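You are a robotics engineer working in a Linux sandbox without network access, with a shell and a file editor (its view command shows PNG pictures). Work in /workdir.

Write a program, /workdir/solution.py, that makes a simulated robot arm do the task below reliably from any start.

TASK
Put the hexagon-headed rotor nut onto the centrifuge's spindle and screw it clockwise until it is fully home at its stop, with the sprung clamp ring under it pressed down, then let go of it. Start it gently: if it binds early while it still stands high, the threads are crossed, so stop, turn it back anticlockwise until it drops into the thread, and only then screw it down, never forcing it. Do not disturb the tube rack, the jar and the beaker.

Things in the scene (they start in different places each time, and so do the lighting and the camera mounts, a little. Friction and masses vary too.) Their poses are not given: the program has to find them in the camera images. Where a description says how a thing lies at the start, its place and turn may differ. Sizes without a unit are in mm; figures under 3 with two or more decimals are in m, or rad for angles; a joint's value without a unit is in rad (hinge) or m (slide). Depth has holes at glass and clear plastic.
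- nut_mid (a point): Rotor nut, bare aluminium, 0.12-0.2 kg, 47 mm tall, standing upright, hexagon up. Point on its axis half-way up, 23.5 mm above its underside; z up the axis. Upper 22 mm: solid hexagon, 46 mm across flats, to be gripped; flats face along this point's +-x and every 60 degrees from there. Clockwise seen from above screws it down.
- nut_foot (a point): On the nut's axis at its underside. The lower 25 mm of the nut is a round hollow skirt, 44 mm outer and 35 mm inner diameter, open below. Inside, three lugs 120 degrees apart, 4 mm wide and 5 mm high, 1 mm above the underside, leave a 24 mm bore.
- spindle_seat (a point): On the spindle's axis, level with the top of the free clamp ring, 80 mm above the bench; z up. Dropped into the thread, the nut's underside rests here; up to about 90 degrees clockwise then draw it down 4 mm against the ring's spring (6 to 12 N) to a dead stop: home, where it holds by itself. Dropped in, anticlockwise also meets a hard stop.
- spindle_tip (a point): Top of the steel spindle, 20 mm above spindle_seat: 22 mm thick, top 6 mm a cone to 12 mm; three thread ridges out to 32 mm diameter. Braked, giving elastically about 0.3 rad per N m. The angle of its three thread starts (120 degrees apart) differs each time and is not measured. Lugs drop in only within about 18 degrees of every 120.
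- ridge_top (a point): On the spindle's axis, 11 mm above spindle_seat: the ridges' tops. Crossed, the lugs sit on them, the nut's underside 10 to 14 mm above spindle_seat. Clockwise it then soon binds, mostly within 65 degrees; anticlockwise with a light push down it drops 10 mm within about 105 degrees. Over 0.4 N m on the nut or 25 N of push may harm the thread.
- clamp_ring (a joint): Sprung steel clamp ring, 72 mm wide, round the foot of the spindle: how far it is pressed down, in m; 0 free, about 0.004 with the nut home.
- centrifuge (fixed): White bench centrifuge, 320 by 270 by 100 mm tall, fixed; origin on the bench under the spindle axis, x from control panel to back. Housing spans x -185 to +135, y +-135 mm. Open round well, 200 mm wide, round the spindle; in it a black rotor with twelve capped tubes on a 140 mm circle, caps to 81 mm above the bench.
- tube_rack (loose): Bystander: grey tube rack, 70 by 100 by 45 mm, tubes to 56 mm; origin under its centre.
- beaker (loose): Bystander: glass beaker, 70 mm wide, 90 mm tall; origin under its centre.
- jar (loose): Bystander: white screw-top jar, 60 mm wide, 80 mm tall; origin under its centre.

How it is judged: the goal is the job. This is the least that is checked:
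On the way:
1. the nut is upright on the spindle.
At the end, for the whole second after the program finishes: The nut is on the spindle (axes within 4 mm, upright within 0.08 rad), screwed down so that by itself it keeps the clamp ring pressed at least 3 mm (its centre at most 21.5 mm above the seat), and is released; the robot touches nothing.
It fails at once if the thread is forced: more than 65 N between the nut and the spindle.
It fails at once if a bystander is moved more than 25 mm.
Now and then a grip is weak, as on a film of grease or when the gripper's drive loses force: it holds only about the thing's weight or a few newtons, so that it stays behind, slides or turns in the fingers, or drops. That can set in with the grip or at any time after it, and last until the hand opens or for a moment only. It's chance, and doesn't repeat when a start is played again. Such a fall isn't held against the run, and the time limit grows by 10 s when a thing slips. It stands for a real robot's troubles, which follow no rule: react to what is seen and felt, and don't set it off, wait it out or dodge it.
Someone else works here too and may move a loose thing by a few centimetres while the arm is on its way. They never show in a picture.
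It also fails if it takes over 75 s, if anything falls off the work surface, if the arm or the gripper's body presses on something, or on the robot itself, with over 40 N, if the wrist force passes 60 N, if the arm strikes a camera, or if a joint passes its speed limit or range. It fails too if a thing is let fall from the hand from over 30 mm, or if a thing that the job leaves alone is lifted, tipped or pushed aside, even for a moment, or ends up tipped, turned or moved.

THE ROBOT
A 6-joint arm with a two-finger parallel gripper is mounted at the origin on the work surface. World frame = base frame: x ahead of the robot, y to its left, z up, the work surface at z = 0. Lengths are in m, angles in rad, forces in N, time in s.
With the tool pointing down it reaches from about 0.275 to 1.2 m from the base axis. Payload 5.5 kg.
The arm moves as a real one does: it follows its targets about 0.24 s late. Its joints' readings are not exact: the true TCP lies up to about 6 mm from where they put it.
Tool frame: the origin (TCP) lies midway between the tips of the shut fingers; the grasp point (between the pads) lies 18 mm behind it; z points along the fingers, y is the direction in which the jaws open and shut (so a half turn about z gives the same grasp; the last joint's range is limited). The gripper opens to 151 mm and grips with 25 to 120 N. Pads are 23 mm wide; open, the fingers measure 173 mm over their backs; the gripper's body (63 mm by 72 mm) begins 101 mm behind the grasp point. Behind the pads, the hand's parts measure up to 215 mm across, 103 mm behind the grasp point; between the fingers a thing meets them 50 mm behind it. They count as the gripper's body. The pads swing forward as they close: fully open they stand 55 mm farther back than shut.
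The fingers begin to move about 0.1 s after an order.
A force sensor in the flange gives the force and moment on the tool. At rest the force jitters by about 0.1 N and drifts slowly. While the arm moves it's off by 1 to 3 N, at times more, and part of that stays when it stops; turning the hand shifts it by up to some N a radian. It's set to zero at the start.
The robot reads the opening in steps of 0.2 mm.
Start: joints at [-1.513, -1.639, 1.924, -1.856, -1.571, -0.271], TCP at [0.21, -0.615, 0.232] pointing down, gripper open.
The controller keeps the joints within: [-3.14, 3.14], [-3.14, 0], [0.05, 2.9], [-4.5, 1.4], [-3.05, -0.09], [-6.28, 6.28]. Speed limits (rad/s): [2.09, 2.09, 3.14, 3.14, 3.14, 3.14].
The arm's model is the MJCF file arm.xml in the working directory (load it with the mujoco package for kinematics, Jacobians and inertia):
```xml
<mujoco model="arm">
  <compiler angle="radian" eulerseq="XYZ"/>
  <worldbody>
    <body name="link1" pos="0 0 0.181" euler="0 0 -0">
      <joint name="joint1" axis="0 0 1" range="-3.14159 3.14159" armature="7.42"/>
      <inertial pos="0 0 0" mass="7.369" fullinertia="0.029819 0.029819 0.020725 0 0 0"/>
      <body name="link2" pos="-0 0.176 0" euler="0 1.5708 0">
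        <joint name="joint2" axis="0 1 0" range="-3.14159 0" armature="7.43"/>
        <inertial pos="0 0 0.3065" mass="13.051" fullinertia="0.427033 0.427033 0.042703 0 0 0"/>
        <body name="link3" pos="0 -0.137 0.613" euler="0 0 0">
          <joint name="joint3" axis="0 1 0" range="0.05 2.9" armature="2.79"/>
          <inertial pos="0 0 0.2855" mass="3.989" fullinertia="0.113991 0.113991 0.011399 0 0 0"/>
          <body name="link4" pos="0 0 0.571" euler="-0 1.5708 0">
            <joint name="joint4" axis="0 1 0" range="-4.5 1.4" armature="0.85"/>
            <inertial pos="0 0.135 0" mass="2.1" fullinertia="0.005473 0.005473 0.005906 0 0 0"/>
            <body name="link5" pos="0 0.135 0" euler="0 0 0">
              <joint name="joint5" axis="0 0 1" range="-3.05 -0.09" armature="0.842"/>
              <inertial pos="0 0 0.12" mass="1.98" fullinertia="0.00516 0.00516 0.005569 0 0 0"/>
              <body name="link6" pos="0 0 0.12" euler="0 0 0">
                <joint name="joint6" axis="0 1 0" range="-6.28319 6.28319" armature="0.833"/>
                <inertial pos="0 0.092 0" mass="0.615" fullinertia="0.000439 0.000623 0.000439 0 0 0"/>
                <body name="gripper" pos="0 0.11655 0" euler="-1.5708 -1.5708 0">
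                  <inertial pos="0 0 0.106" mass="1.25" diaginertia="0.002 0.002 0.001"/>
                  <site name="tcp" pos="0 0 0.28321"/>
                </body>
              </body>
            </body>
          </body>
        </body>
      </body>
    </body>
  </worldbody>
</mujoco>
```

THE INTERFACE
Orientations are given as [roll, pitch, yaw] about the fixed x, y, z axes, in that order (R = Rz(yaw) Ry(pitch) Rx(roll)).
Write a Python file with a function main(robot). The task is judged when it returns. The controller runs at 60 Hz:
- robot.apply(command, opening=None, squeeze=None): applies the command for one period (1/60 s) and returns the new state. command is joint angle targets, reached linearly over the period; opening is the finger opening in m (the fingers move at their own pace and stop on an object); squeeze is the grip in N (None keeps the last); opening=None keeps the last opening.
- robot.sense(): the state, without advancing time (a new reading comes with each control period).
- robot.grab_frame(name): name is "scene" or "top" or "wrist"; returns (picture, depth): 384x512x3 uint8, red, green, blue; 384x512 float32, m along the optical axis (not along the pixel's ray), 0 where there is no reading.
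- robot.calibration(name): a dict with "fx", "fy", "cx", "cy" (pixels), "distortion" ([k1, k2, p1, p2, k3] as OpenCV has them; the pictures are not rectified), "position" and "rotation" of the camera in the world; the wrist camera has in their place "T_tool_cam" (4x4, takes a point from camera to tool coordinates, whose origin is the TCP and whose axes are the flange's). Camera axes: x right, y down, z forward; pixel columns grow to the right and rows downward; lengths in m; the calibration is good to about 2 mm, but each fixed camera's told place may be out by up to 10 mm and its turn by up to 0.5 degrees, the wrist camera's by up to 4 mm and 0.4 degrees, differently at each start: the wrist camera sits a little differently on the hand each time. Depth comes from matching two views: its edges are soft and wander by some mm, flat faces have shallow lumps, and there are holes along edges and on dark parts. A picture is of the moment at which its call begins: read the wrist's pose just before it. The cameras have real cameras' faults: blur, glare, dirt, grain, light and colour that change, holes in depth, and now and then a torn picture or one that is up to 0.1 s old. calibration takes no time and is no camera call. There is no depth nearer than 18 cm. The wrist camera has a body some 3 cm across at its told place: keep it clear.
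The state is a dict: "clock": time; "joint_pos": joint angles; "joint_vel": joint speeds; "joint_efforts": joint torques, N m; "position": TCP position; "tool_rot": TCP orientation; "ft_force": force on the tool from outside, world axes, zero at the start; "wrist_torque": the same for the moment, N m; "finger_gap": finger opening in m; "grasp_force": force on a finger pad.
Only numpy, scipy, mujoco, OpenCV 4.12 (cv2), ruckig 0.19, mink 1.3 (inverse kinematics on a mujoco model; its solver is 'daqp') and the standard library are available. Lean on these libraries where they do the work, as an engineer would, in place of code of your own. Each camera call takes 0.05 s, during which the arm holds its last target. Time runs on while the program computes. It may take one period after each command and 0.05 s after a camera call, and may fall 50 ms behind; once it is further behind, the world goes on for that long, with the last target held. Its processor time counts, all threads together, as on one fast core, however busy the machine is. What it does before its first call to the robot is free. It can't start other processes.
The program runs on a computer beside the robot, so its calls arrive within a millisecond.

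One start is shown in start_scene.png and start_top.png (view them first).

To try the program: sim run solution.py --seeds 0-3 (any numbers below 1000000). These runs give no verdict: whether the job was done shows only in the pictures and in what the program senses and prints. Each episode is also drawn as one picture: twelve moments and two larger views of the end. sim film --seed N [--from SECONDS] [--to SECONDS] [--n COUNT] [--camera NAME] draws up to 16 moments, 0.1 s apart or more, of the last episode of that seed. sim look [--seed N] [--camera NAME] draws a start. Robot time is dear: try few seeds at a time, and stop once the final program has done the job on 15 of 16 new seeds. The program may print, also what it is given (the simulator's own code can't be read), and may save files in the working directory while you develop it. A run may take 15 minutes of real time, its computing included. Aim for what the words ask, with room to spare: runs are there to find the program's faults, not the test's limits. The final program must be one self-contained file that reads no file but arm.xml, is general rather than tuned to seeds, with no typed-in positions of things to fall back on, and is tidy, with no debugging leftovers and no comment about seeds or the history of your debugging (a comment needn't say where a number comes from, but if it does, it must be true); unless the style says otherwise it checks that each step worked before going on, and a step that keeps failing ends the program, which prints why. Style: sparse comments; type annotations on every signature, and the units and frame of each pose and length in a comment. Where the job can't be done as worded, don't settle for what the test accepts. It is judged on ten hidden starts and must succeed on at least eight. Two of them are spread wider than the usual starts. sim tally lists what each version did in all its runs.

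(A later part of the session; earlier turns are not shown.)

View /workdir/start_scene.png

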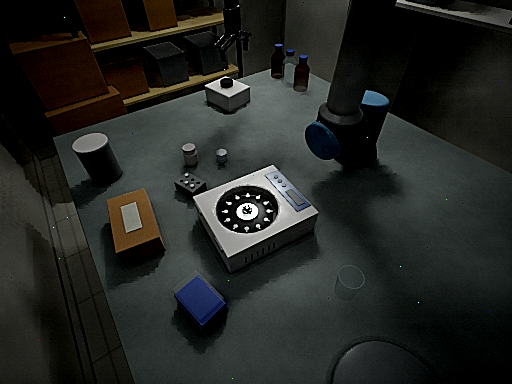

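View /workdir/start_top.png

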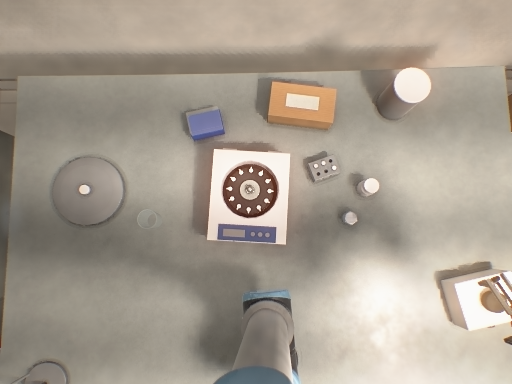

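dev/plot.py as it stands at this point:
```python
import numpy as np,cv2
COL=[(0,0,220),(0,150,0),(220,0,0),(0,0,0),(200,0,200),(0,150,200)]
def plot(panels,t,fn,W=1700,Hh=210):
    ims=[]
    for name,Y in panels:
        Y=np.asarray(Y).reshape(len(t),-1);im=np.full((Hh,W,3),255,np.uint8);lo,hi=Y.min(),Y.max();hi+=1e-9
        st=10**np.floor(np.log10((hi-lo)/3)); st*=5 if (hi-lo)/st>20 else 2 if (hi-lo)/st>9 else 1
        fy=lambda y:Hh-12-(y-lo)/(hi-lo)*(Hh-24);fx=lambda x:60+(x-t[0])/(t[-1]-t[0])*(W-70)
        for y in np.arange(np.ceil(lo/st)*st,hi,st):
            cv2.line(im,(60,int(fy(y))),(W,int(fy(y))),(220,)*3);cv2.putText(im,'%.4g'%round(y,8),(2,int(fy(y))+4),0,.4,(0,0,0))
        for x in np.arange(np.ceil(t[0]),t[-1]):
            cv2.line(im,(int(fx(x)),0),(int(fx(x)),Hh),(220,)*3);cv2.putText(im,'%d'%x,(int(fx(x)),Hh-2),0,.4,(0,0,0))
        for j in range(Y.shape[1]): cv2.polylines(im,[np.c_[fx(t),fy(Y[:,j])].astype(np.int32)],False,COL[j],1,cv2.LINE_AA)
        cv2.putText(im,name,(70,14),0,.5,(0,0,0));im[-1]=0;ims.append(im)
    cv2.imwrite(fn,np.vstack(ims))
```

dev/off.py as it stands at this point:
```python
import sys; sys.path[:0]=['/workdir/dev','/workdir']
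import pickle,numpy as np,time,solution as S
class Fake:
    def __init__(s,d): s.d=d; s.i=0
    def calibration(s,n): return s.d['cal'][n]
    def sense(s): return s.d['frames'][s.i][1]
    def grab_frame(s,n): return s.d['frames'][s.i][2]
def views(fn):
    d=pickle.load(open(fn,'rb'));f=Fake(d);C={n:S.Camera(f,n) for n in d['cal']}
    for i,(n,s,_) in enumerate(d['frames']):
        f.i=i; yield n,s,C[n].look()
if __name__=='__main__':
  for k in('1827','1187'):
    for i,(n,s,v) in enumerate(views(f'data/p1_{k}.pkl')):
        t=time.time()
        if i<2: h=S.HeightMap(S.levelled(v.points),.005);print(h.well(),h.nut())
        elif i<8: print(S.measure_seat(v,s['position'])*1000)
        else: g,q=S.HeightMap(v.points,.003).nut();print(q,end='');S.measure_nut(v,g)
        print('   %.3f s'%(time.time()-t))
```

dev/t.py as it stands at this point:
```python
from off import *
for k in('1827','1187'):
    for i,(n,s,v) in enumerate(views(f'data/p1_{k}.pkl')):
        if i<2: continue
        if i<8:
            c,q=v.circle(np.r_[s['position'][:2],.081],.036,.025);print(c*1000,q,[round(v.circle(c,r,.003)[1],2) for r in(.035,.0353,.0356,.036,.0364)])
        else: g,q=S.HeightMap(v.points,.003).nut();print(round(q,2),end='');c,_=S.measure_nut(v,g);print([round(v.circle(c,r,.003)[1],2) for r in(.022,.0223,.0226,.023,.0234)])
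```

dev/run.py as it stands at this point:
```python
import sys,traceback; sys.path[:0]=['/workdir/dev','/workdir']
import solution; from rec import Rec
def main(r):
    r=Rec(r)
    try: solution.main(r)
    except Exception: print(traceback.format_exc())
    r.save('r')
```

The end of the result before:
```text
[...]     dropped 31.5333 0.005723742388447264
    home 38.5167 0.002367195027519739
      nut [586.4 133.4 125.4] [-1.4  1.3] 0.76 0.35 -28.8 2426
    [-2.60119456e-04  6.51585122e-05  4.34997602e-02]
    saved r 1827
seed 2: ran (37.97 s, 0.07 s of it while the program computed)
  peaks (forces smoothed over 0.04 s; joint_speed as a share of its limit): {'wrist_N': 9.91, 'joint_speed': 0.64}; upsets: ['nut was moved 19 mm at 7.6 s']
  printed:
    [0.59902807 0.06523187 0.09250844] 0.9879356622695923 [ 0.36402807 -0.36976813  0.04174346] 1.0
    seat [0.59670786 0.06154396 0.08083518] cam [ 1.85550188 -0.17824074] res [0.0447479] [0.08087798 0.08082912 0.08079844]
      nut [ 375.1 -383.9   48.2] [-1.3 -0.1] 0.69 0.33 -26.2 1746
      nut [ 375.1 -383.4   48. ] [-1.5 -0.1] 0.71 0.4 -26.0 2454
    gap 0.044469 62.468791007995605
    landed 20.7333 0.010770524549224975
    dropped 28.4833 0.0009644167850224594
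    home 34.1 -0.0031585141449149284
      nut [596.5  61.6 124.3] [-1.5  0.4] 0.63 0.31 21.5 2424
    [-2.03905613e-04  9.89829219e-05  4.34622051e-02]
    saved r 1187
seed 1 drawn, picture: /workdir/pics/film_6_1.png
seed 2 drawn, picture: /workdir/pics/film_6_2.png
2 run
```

```bash
cd /workdir; cat > dev/pl.py <<'E'
import sys; sys.path[:0]=['/workdir/dev','/workdir']
import pickle,numpy as np,cv2; from plot import plot
d=pickle.load(open(f'data/r_{sys.argv[1]}.pkl','rb'));t0=float(sys.argv[2]);t1=float(sys.argv[3]) if len(sys.argv)>3 else 1e9
L=[x for x in d['log'] if t0<x[1]['clock']<t1];g=lambda k:np.array([s[k] for q,s in L]);t=g('clock');p=g('position')*1000
M=g('wrist_torque');M=M-M[:10].mean(0);F=g('ft_force');F-=F[:10].mean(0)
plot([('xy',p[:,:2]-p[0,:2]),('z',p[:,2]),('yaw',np.degrees(np.unwrap(g('tool_rot')[:,2]))),('Fz',F[:,2]),('Fxy from M',np.c_[-M[:,1],M[:,0]]/.29),('Mz, eff6',np.c_[M[:,2],np.clip(g('joint_efforts')[:,5],-.4,.4)]),('gap, grasp',np.c_[g('finger_gap')*1000,g('grasp_force')])],t,f'pics/f_{sys.argv[1]}.png',Hh=190)
E
cat > dev/fr.py <<'E'
import sys; sys.path[:0]=['/workdir/dev','/workdir']
from off import *; import cv2
d=pickle.load(open(f'data/r_{sys.argv[1]}.pkl','rb'));t0=float(sys.argv[2]);t1=float(sys.argv[3]) if len(sys.argv)>3 else 1e9
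fr=[f for f in d['frames'] if f[0]=='wrist' and t0<f[1]['clock']<t1]
if len(fr)>12: fr=[fr[int(i)] for i in np.linspace(0,len(fr)-1,12)]
T=[]
for n,s,(im,dep) in fr:
    h=cv2.applyColorMap(np.clip((dep-.18)/.16*255,0,255).astype(np.uint8),cv2.COLORMAP_TURBO);h[dep==0]=0
    a=np.vstack([im[60:330,100:400,::-1],h[60:330,100:400]]).copy();cv2.putText(a,'%.1f'%s['clock'],(4,16),0,.6,(0,0,255),2);T.append(a)
while len(T)%6:T.append(T[0]*0)
cv2.imwrite(f'pics/w_{sys.argv[1]}.png',np.vstack([np.hstack(T[i:i+6]) for i in range(0,len(T),6)]))
E
python dev/pl.py 1827 16.5 39; python dev/pl.py 1187 17 34.6; python dev/fr.py 1827 9
```

View /workdir/pics/f_1827.png

View /workdir/pics/f_1187.png

View /workdir/pics/w_1827.png

View /workdir/pics/film_6_1.png

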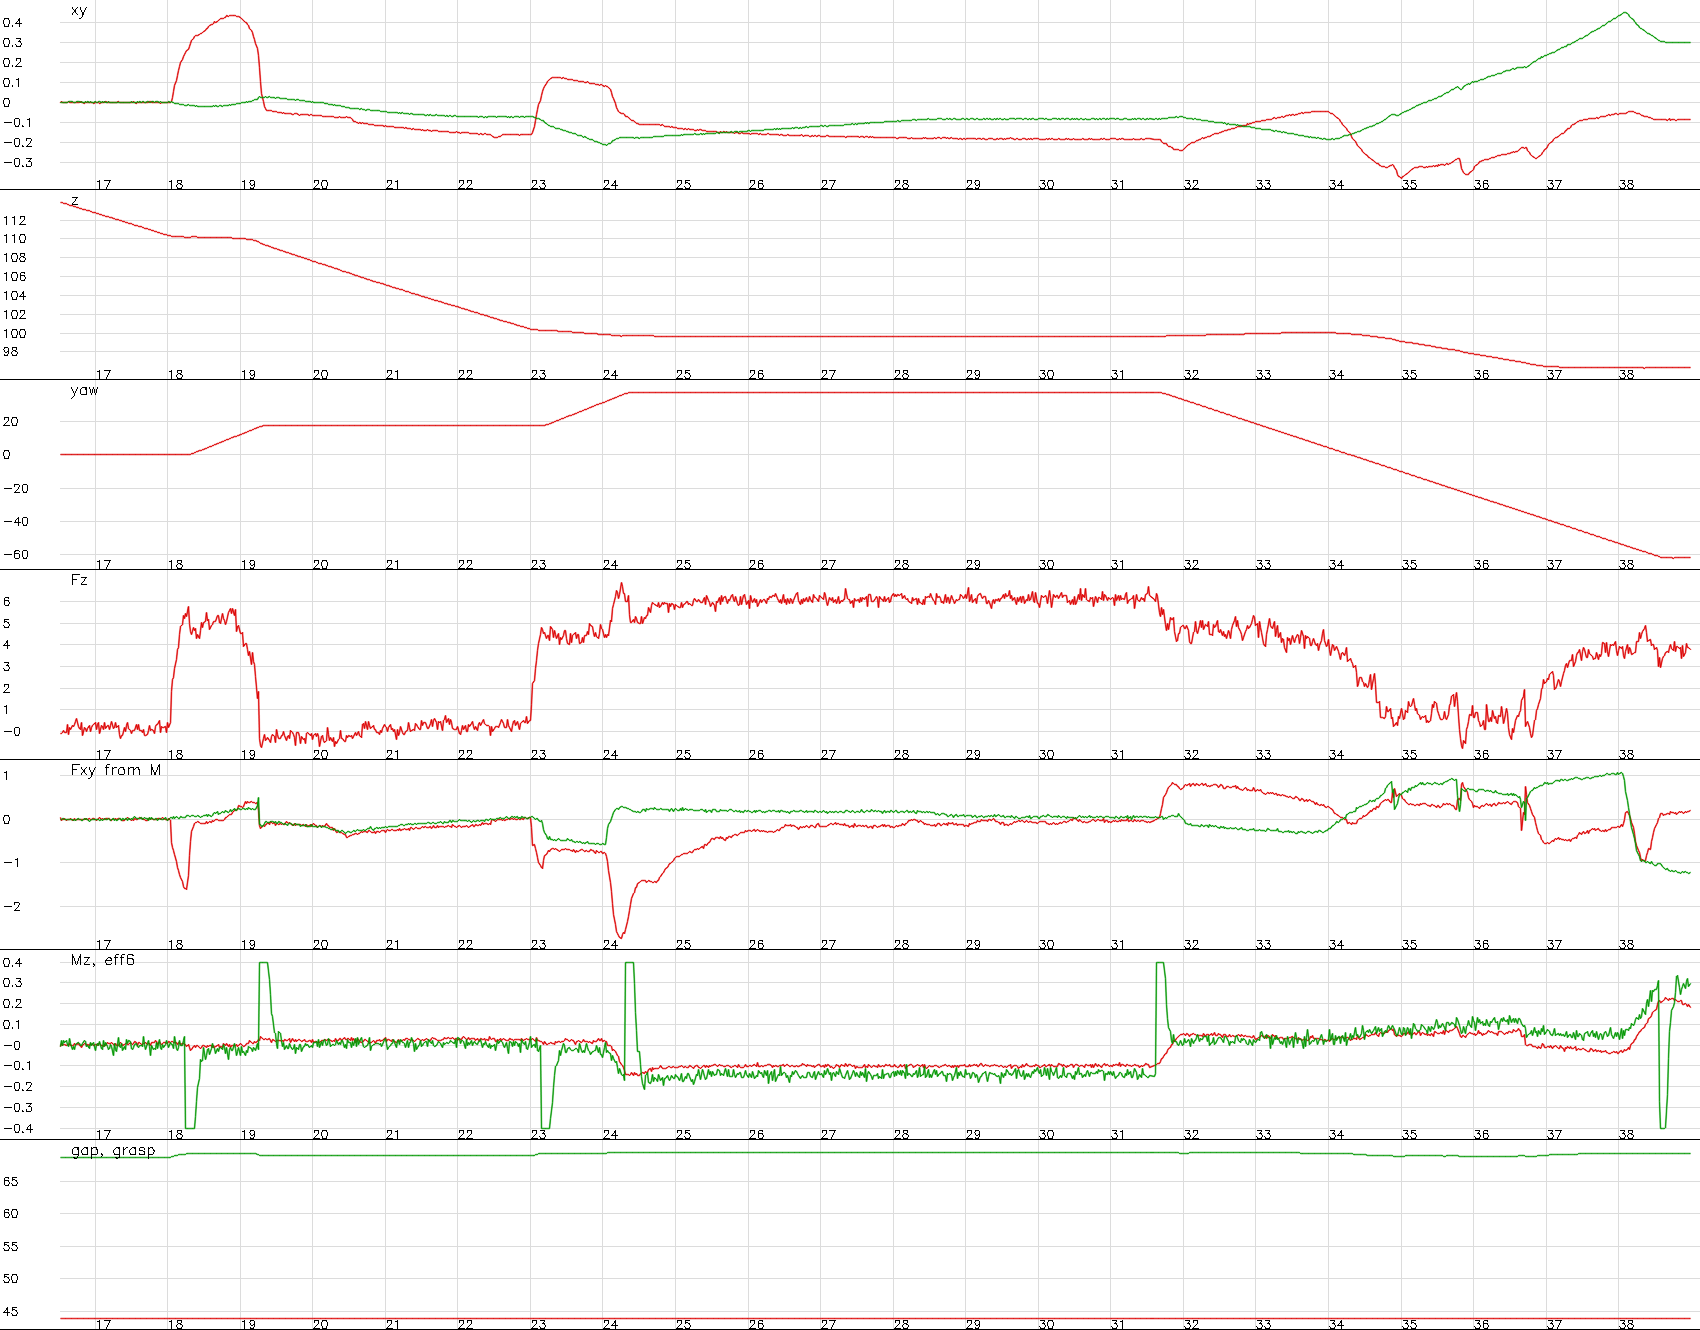

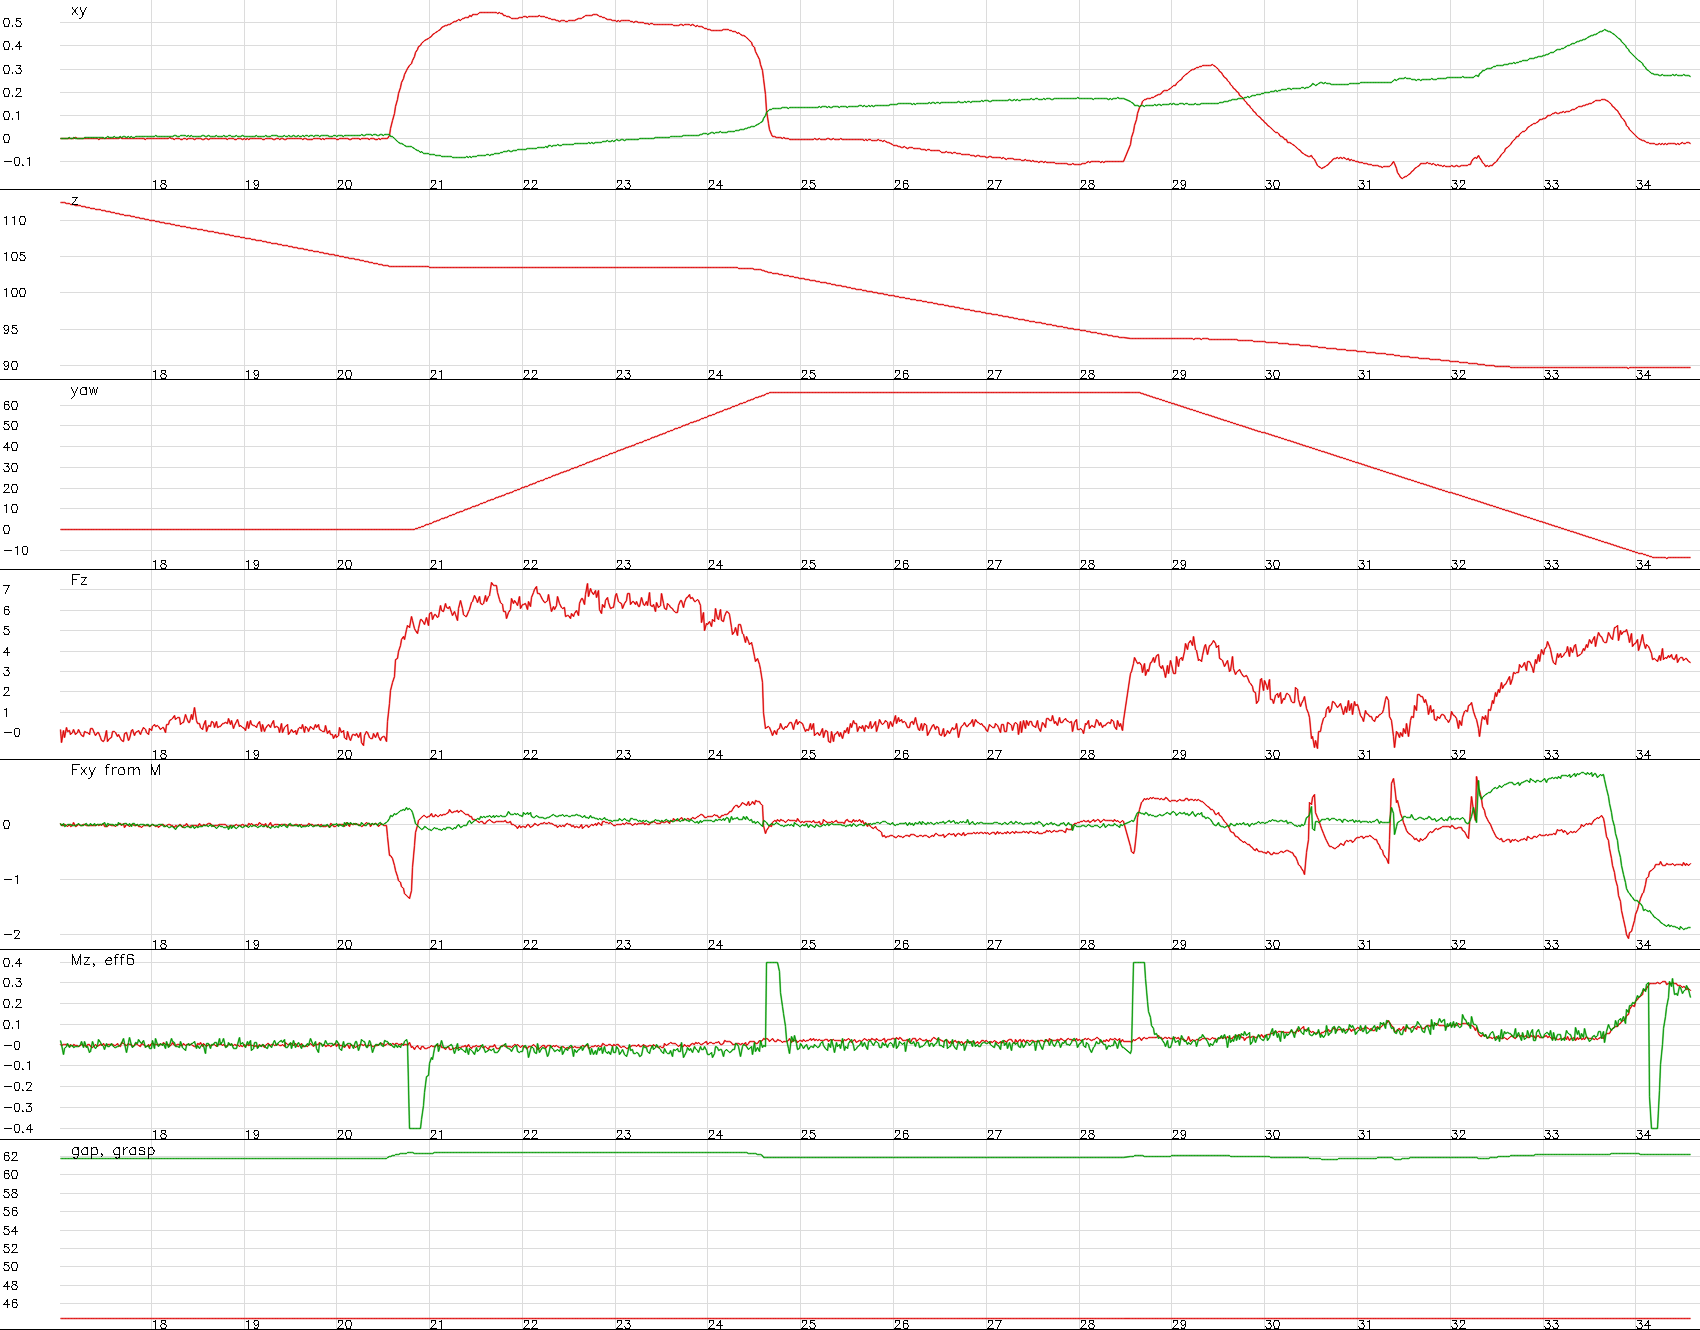

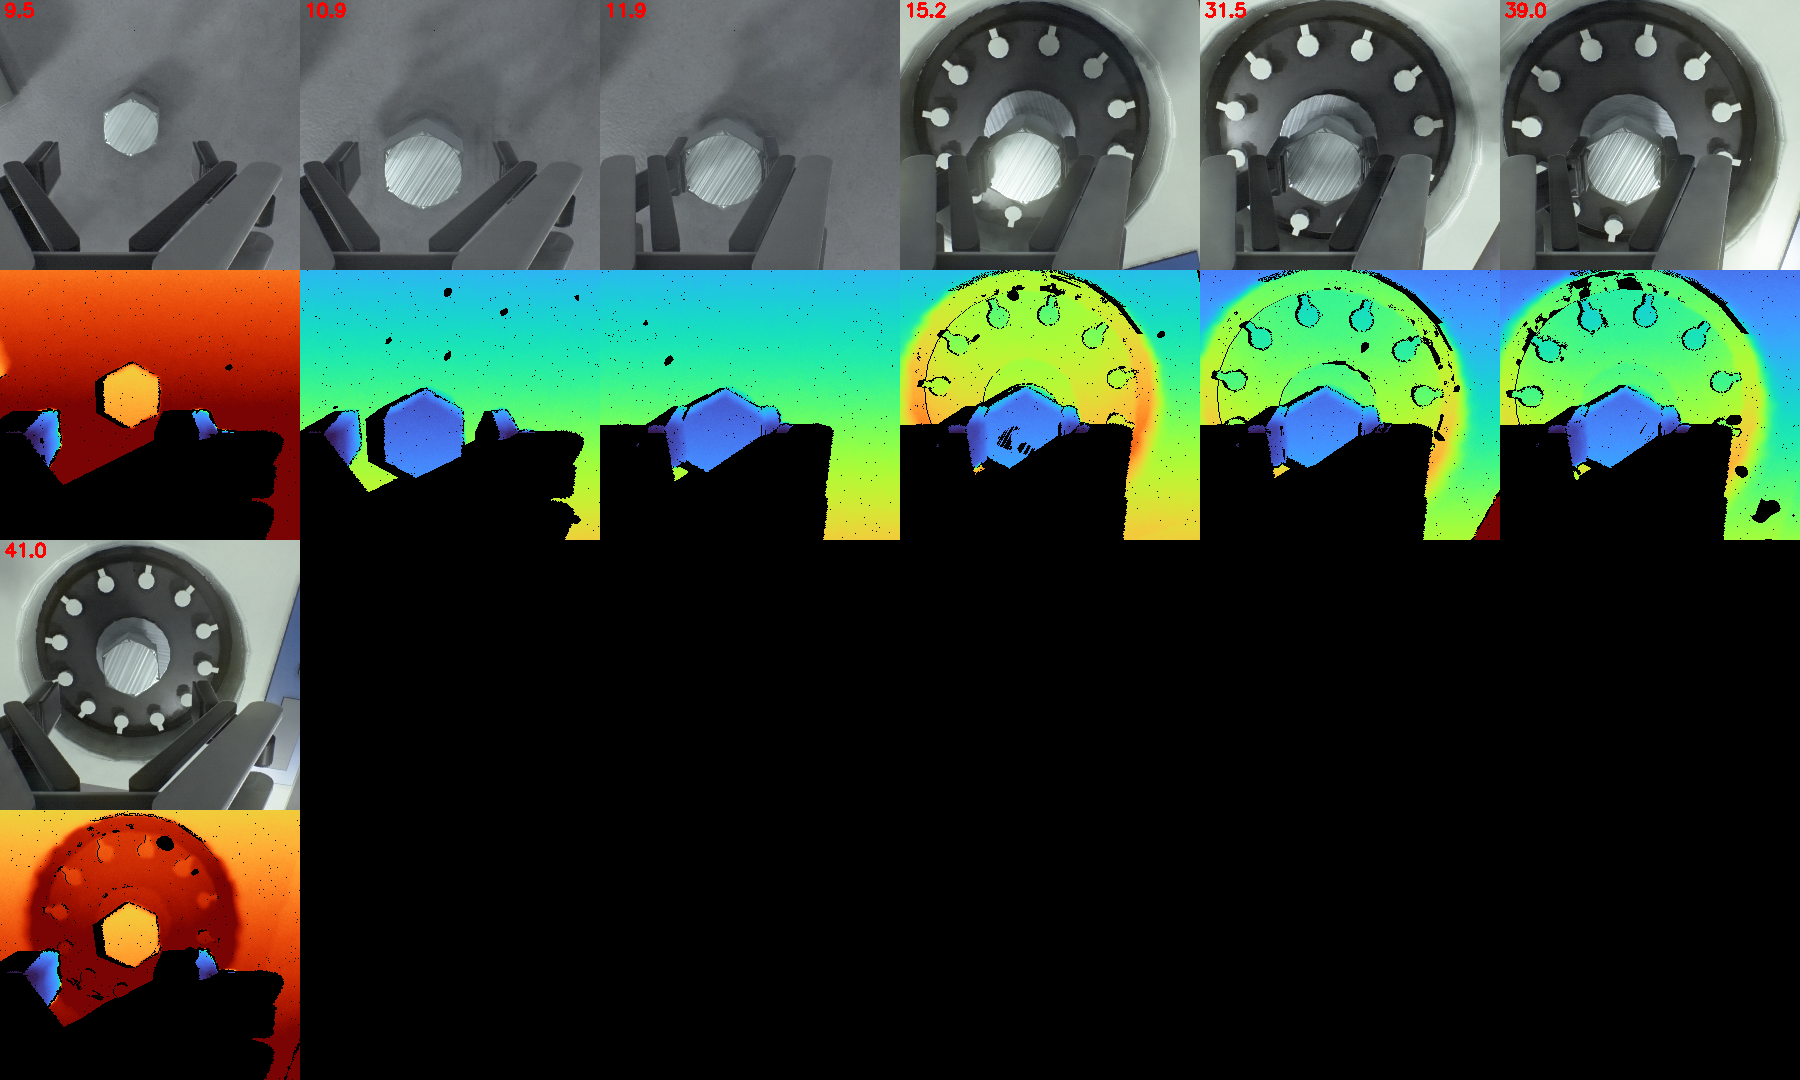

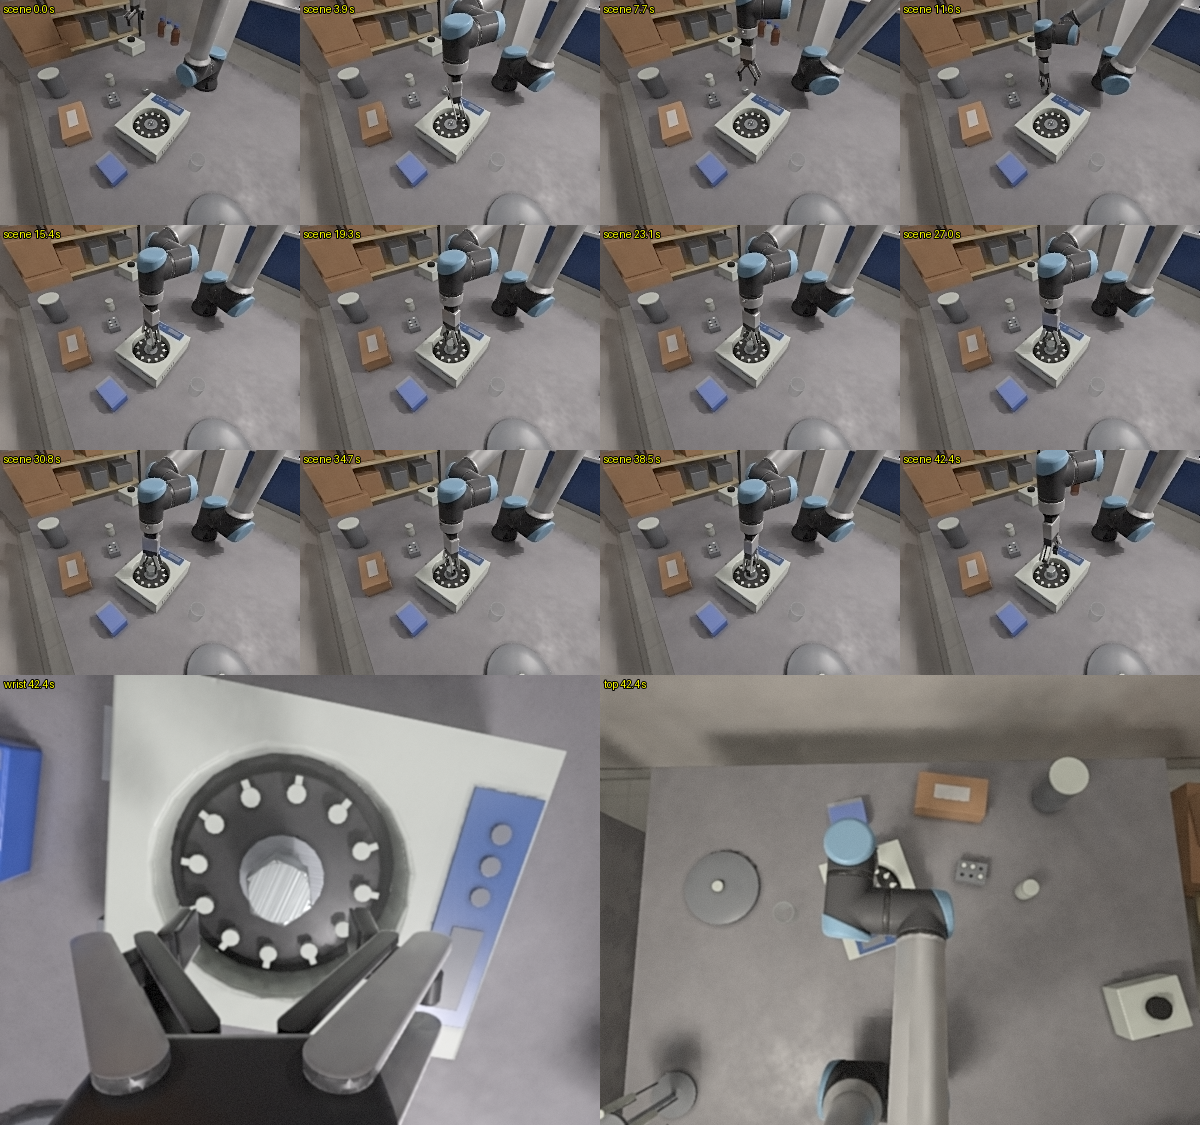

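```bash
cd /workdir; cat > dev/t.py <<'E'
from off import *
for k in sys.argv[1:]:
    for i,(n,s,v) in enumerate(views(f'data/r_{k}.pkl')):
        if i<6 or n!='wrist': continue
        p=s['position'];c=v.around(p,0,.012)
        if len(c)<20: continue
        z=np.median(c[:,2]);cc,q=v.circle(np.r_[p[:2],z],.0225,.008)
        pl=np.linalg.lstsq(np.c_[c[:,:2]-p[:2],np.ones(len(c))],c[:,2],rcond=None)[0]
        print('%.1f'%s['clock'],len(c),np.round((z-p[2])*1000,2),np.round(S.tool_axes(s['tool_rot'][2])@(cc-p)[:2]*1000,2),round(q,2),np.round(pl[:2],3),s['finger_gap'],round(s['grasp_force'],1))
E
python dev/t.py 1827 1187; python dev/pl.py 1827 9.6 16
```

View /workdir/pics/f_1827.png

```text
10.9 1225 35.35 [-0.99 -3.92] 0.77 [-0.    -0.002] 0.084912 0.0
11.9 1111 34.53 [-0.97 -3.82] 0.77 [ 0.002 -0.001] 0.044652 61.6
15.2 967 29.09 [-1.02 -3.74] 0.76 [0.003 0.011] 0.04392 68.7
31.5 1096 29.12 [-0.85 -3.96] 0.66 [-0.011  0.007] 0.04392 69.5
39.0 1082 29.1 [-0.98 -3.41] 0.74 [ 0.012 -0.008] 0.04392 69.3
41.0 620 -54.78 [-1.02 -3.61] 0.76 [ 0.008 -0.035] 0.084912 0.0
10.7 1223 35.34 [-1.93 -0.57] 0.73 [ 0.005 -0.019] 0.084912 0.0
11.7 1222 34.58 [-1.98 -0.27] 0.71 [-0.008 -0.015] 0.044469 62.5
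15.5 1209 34.63 [-2.23 -0.16] 0.41 [ 0.001 -0.019] 0.044469 61.7
28.5 1213 34.62 [-2.05 -0.09] 0.76 [ 0.015 -0.003] 0.044469 61.8
34.6 1214 34.69 [-2.26 -0.29] 0.58 [-0.007 -0.013] 0.044469 62.2
36.5 621 -55.81 [-2.04  0.15] 0.63 [-0.019 -0.005] 0.084912 0.0
```

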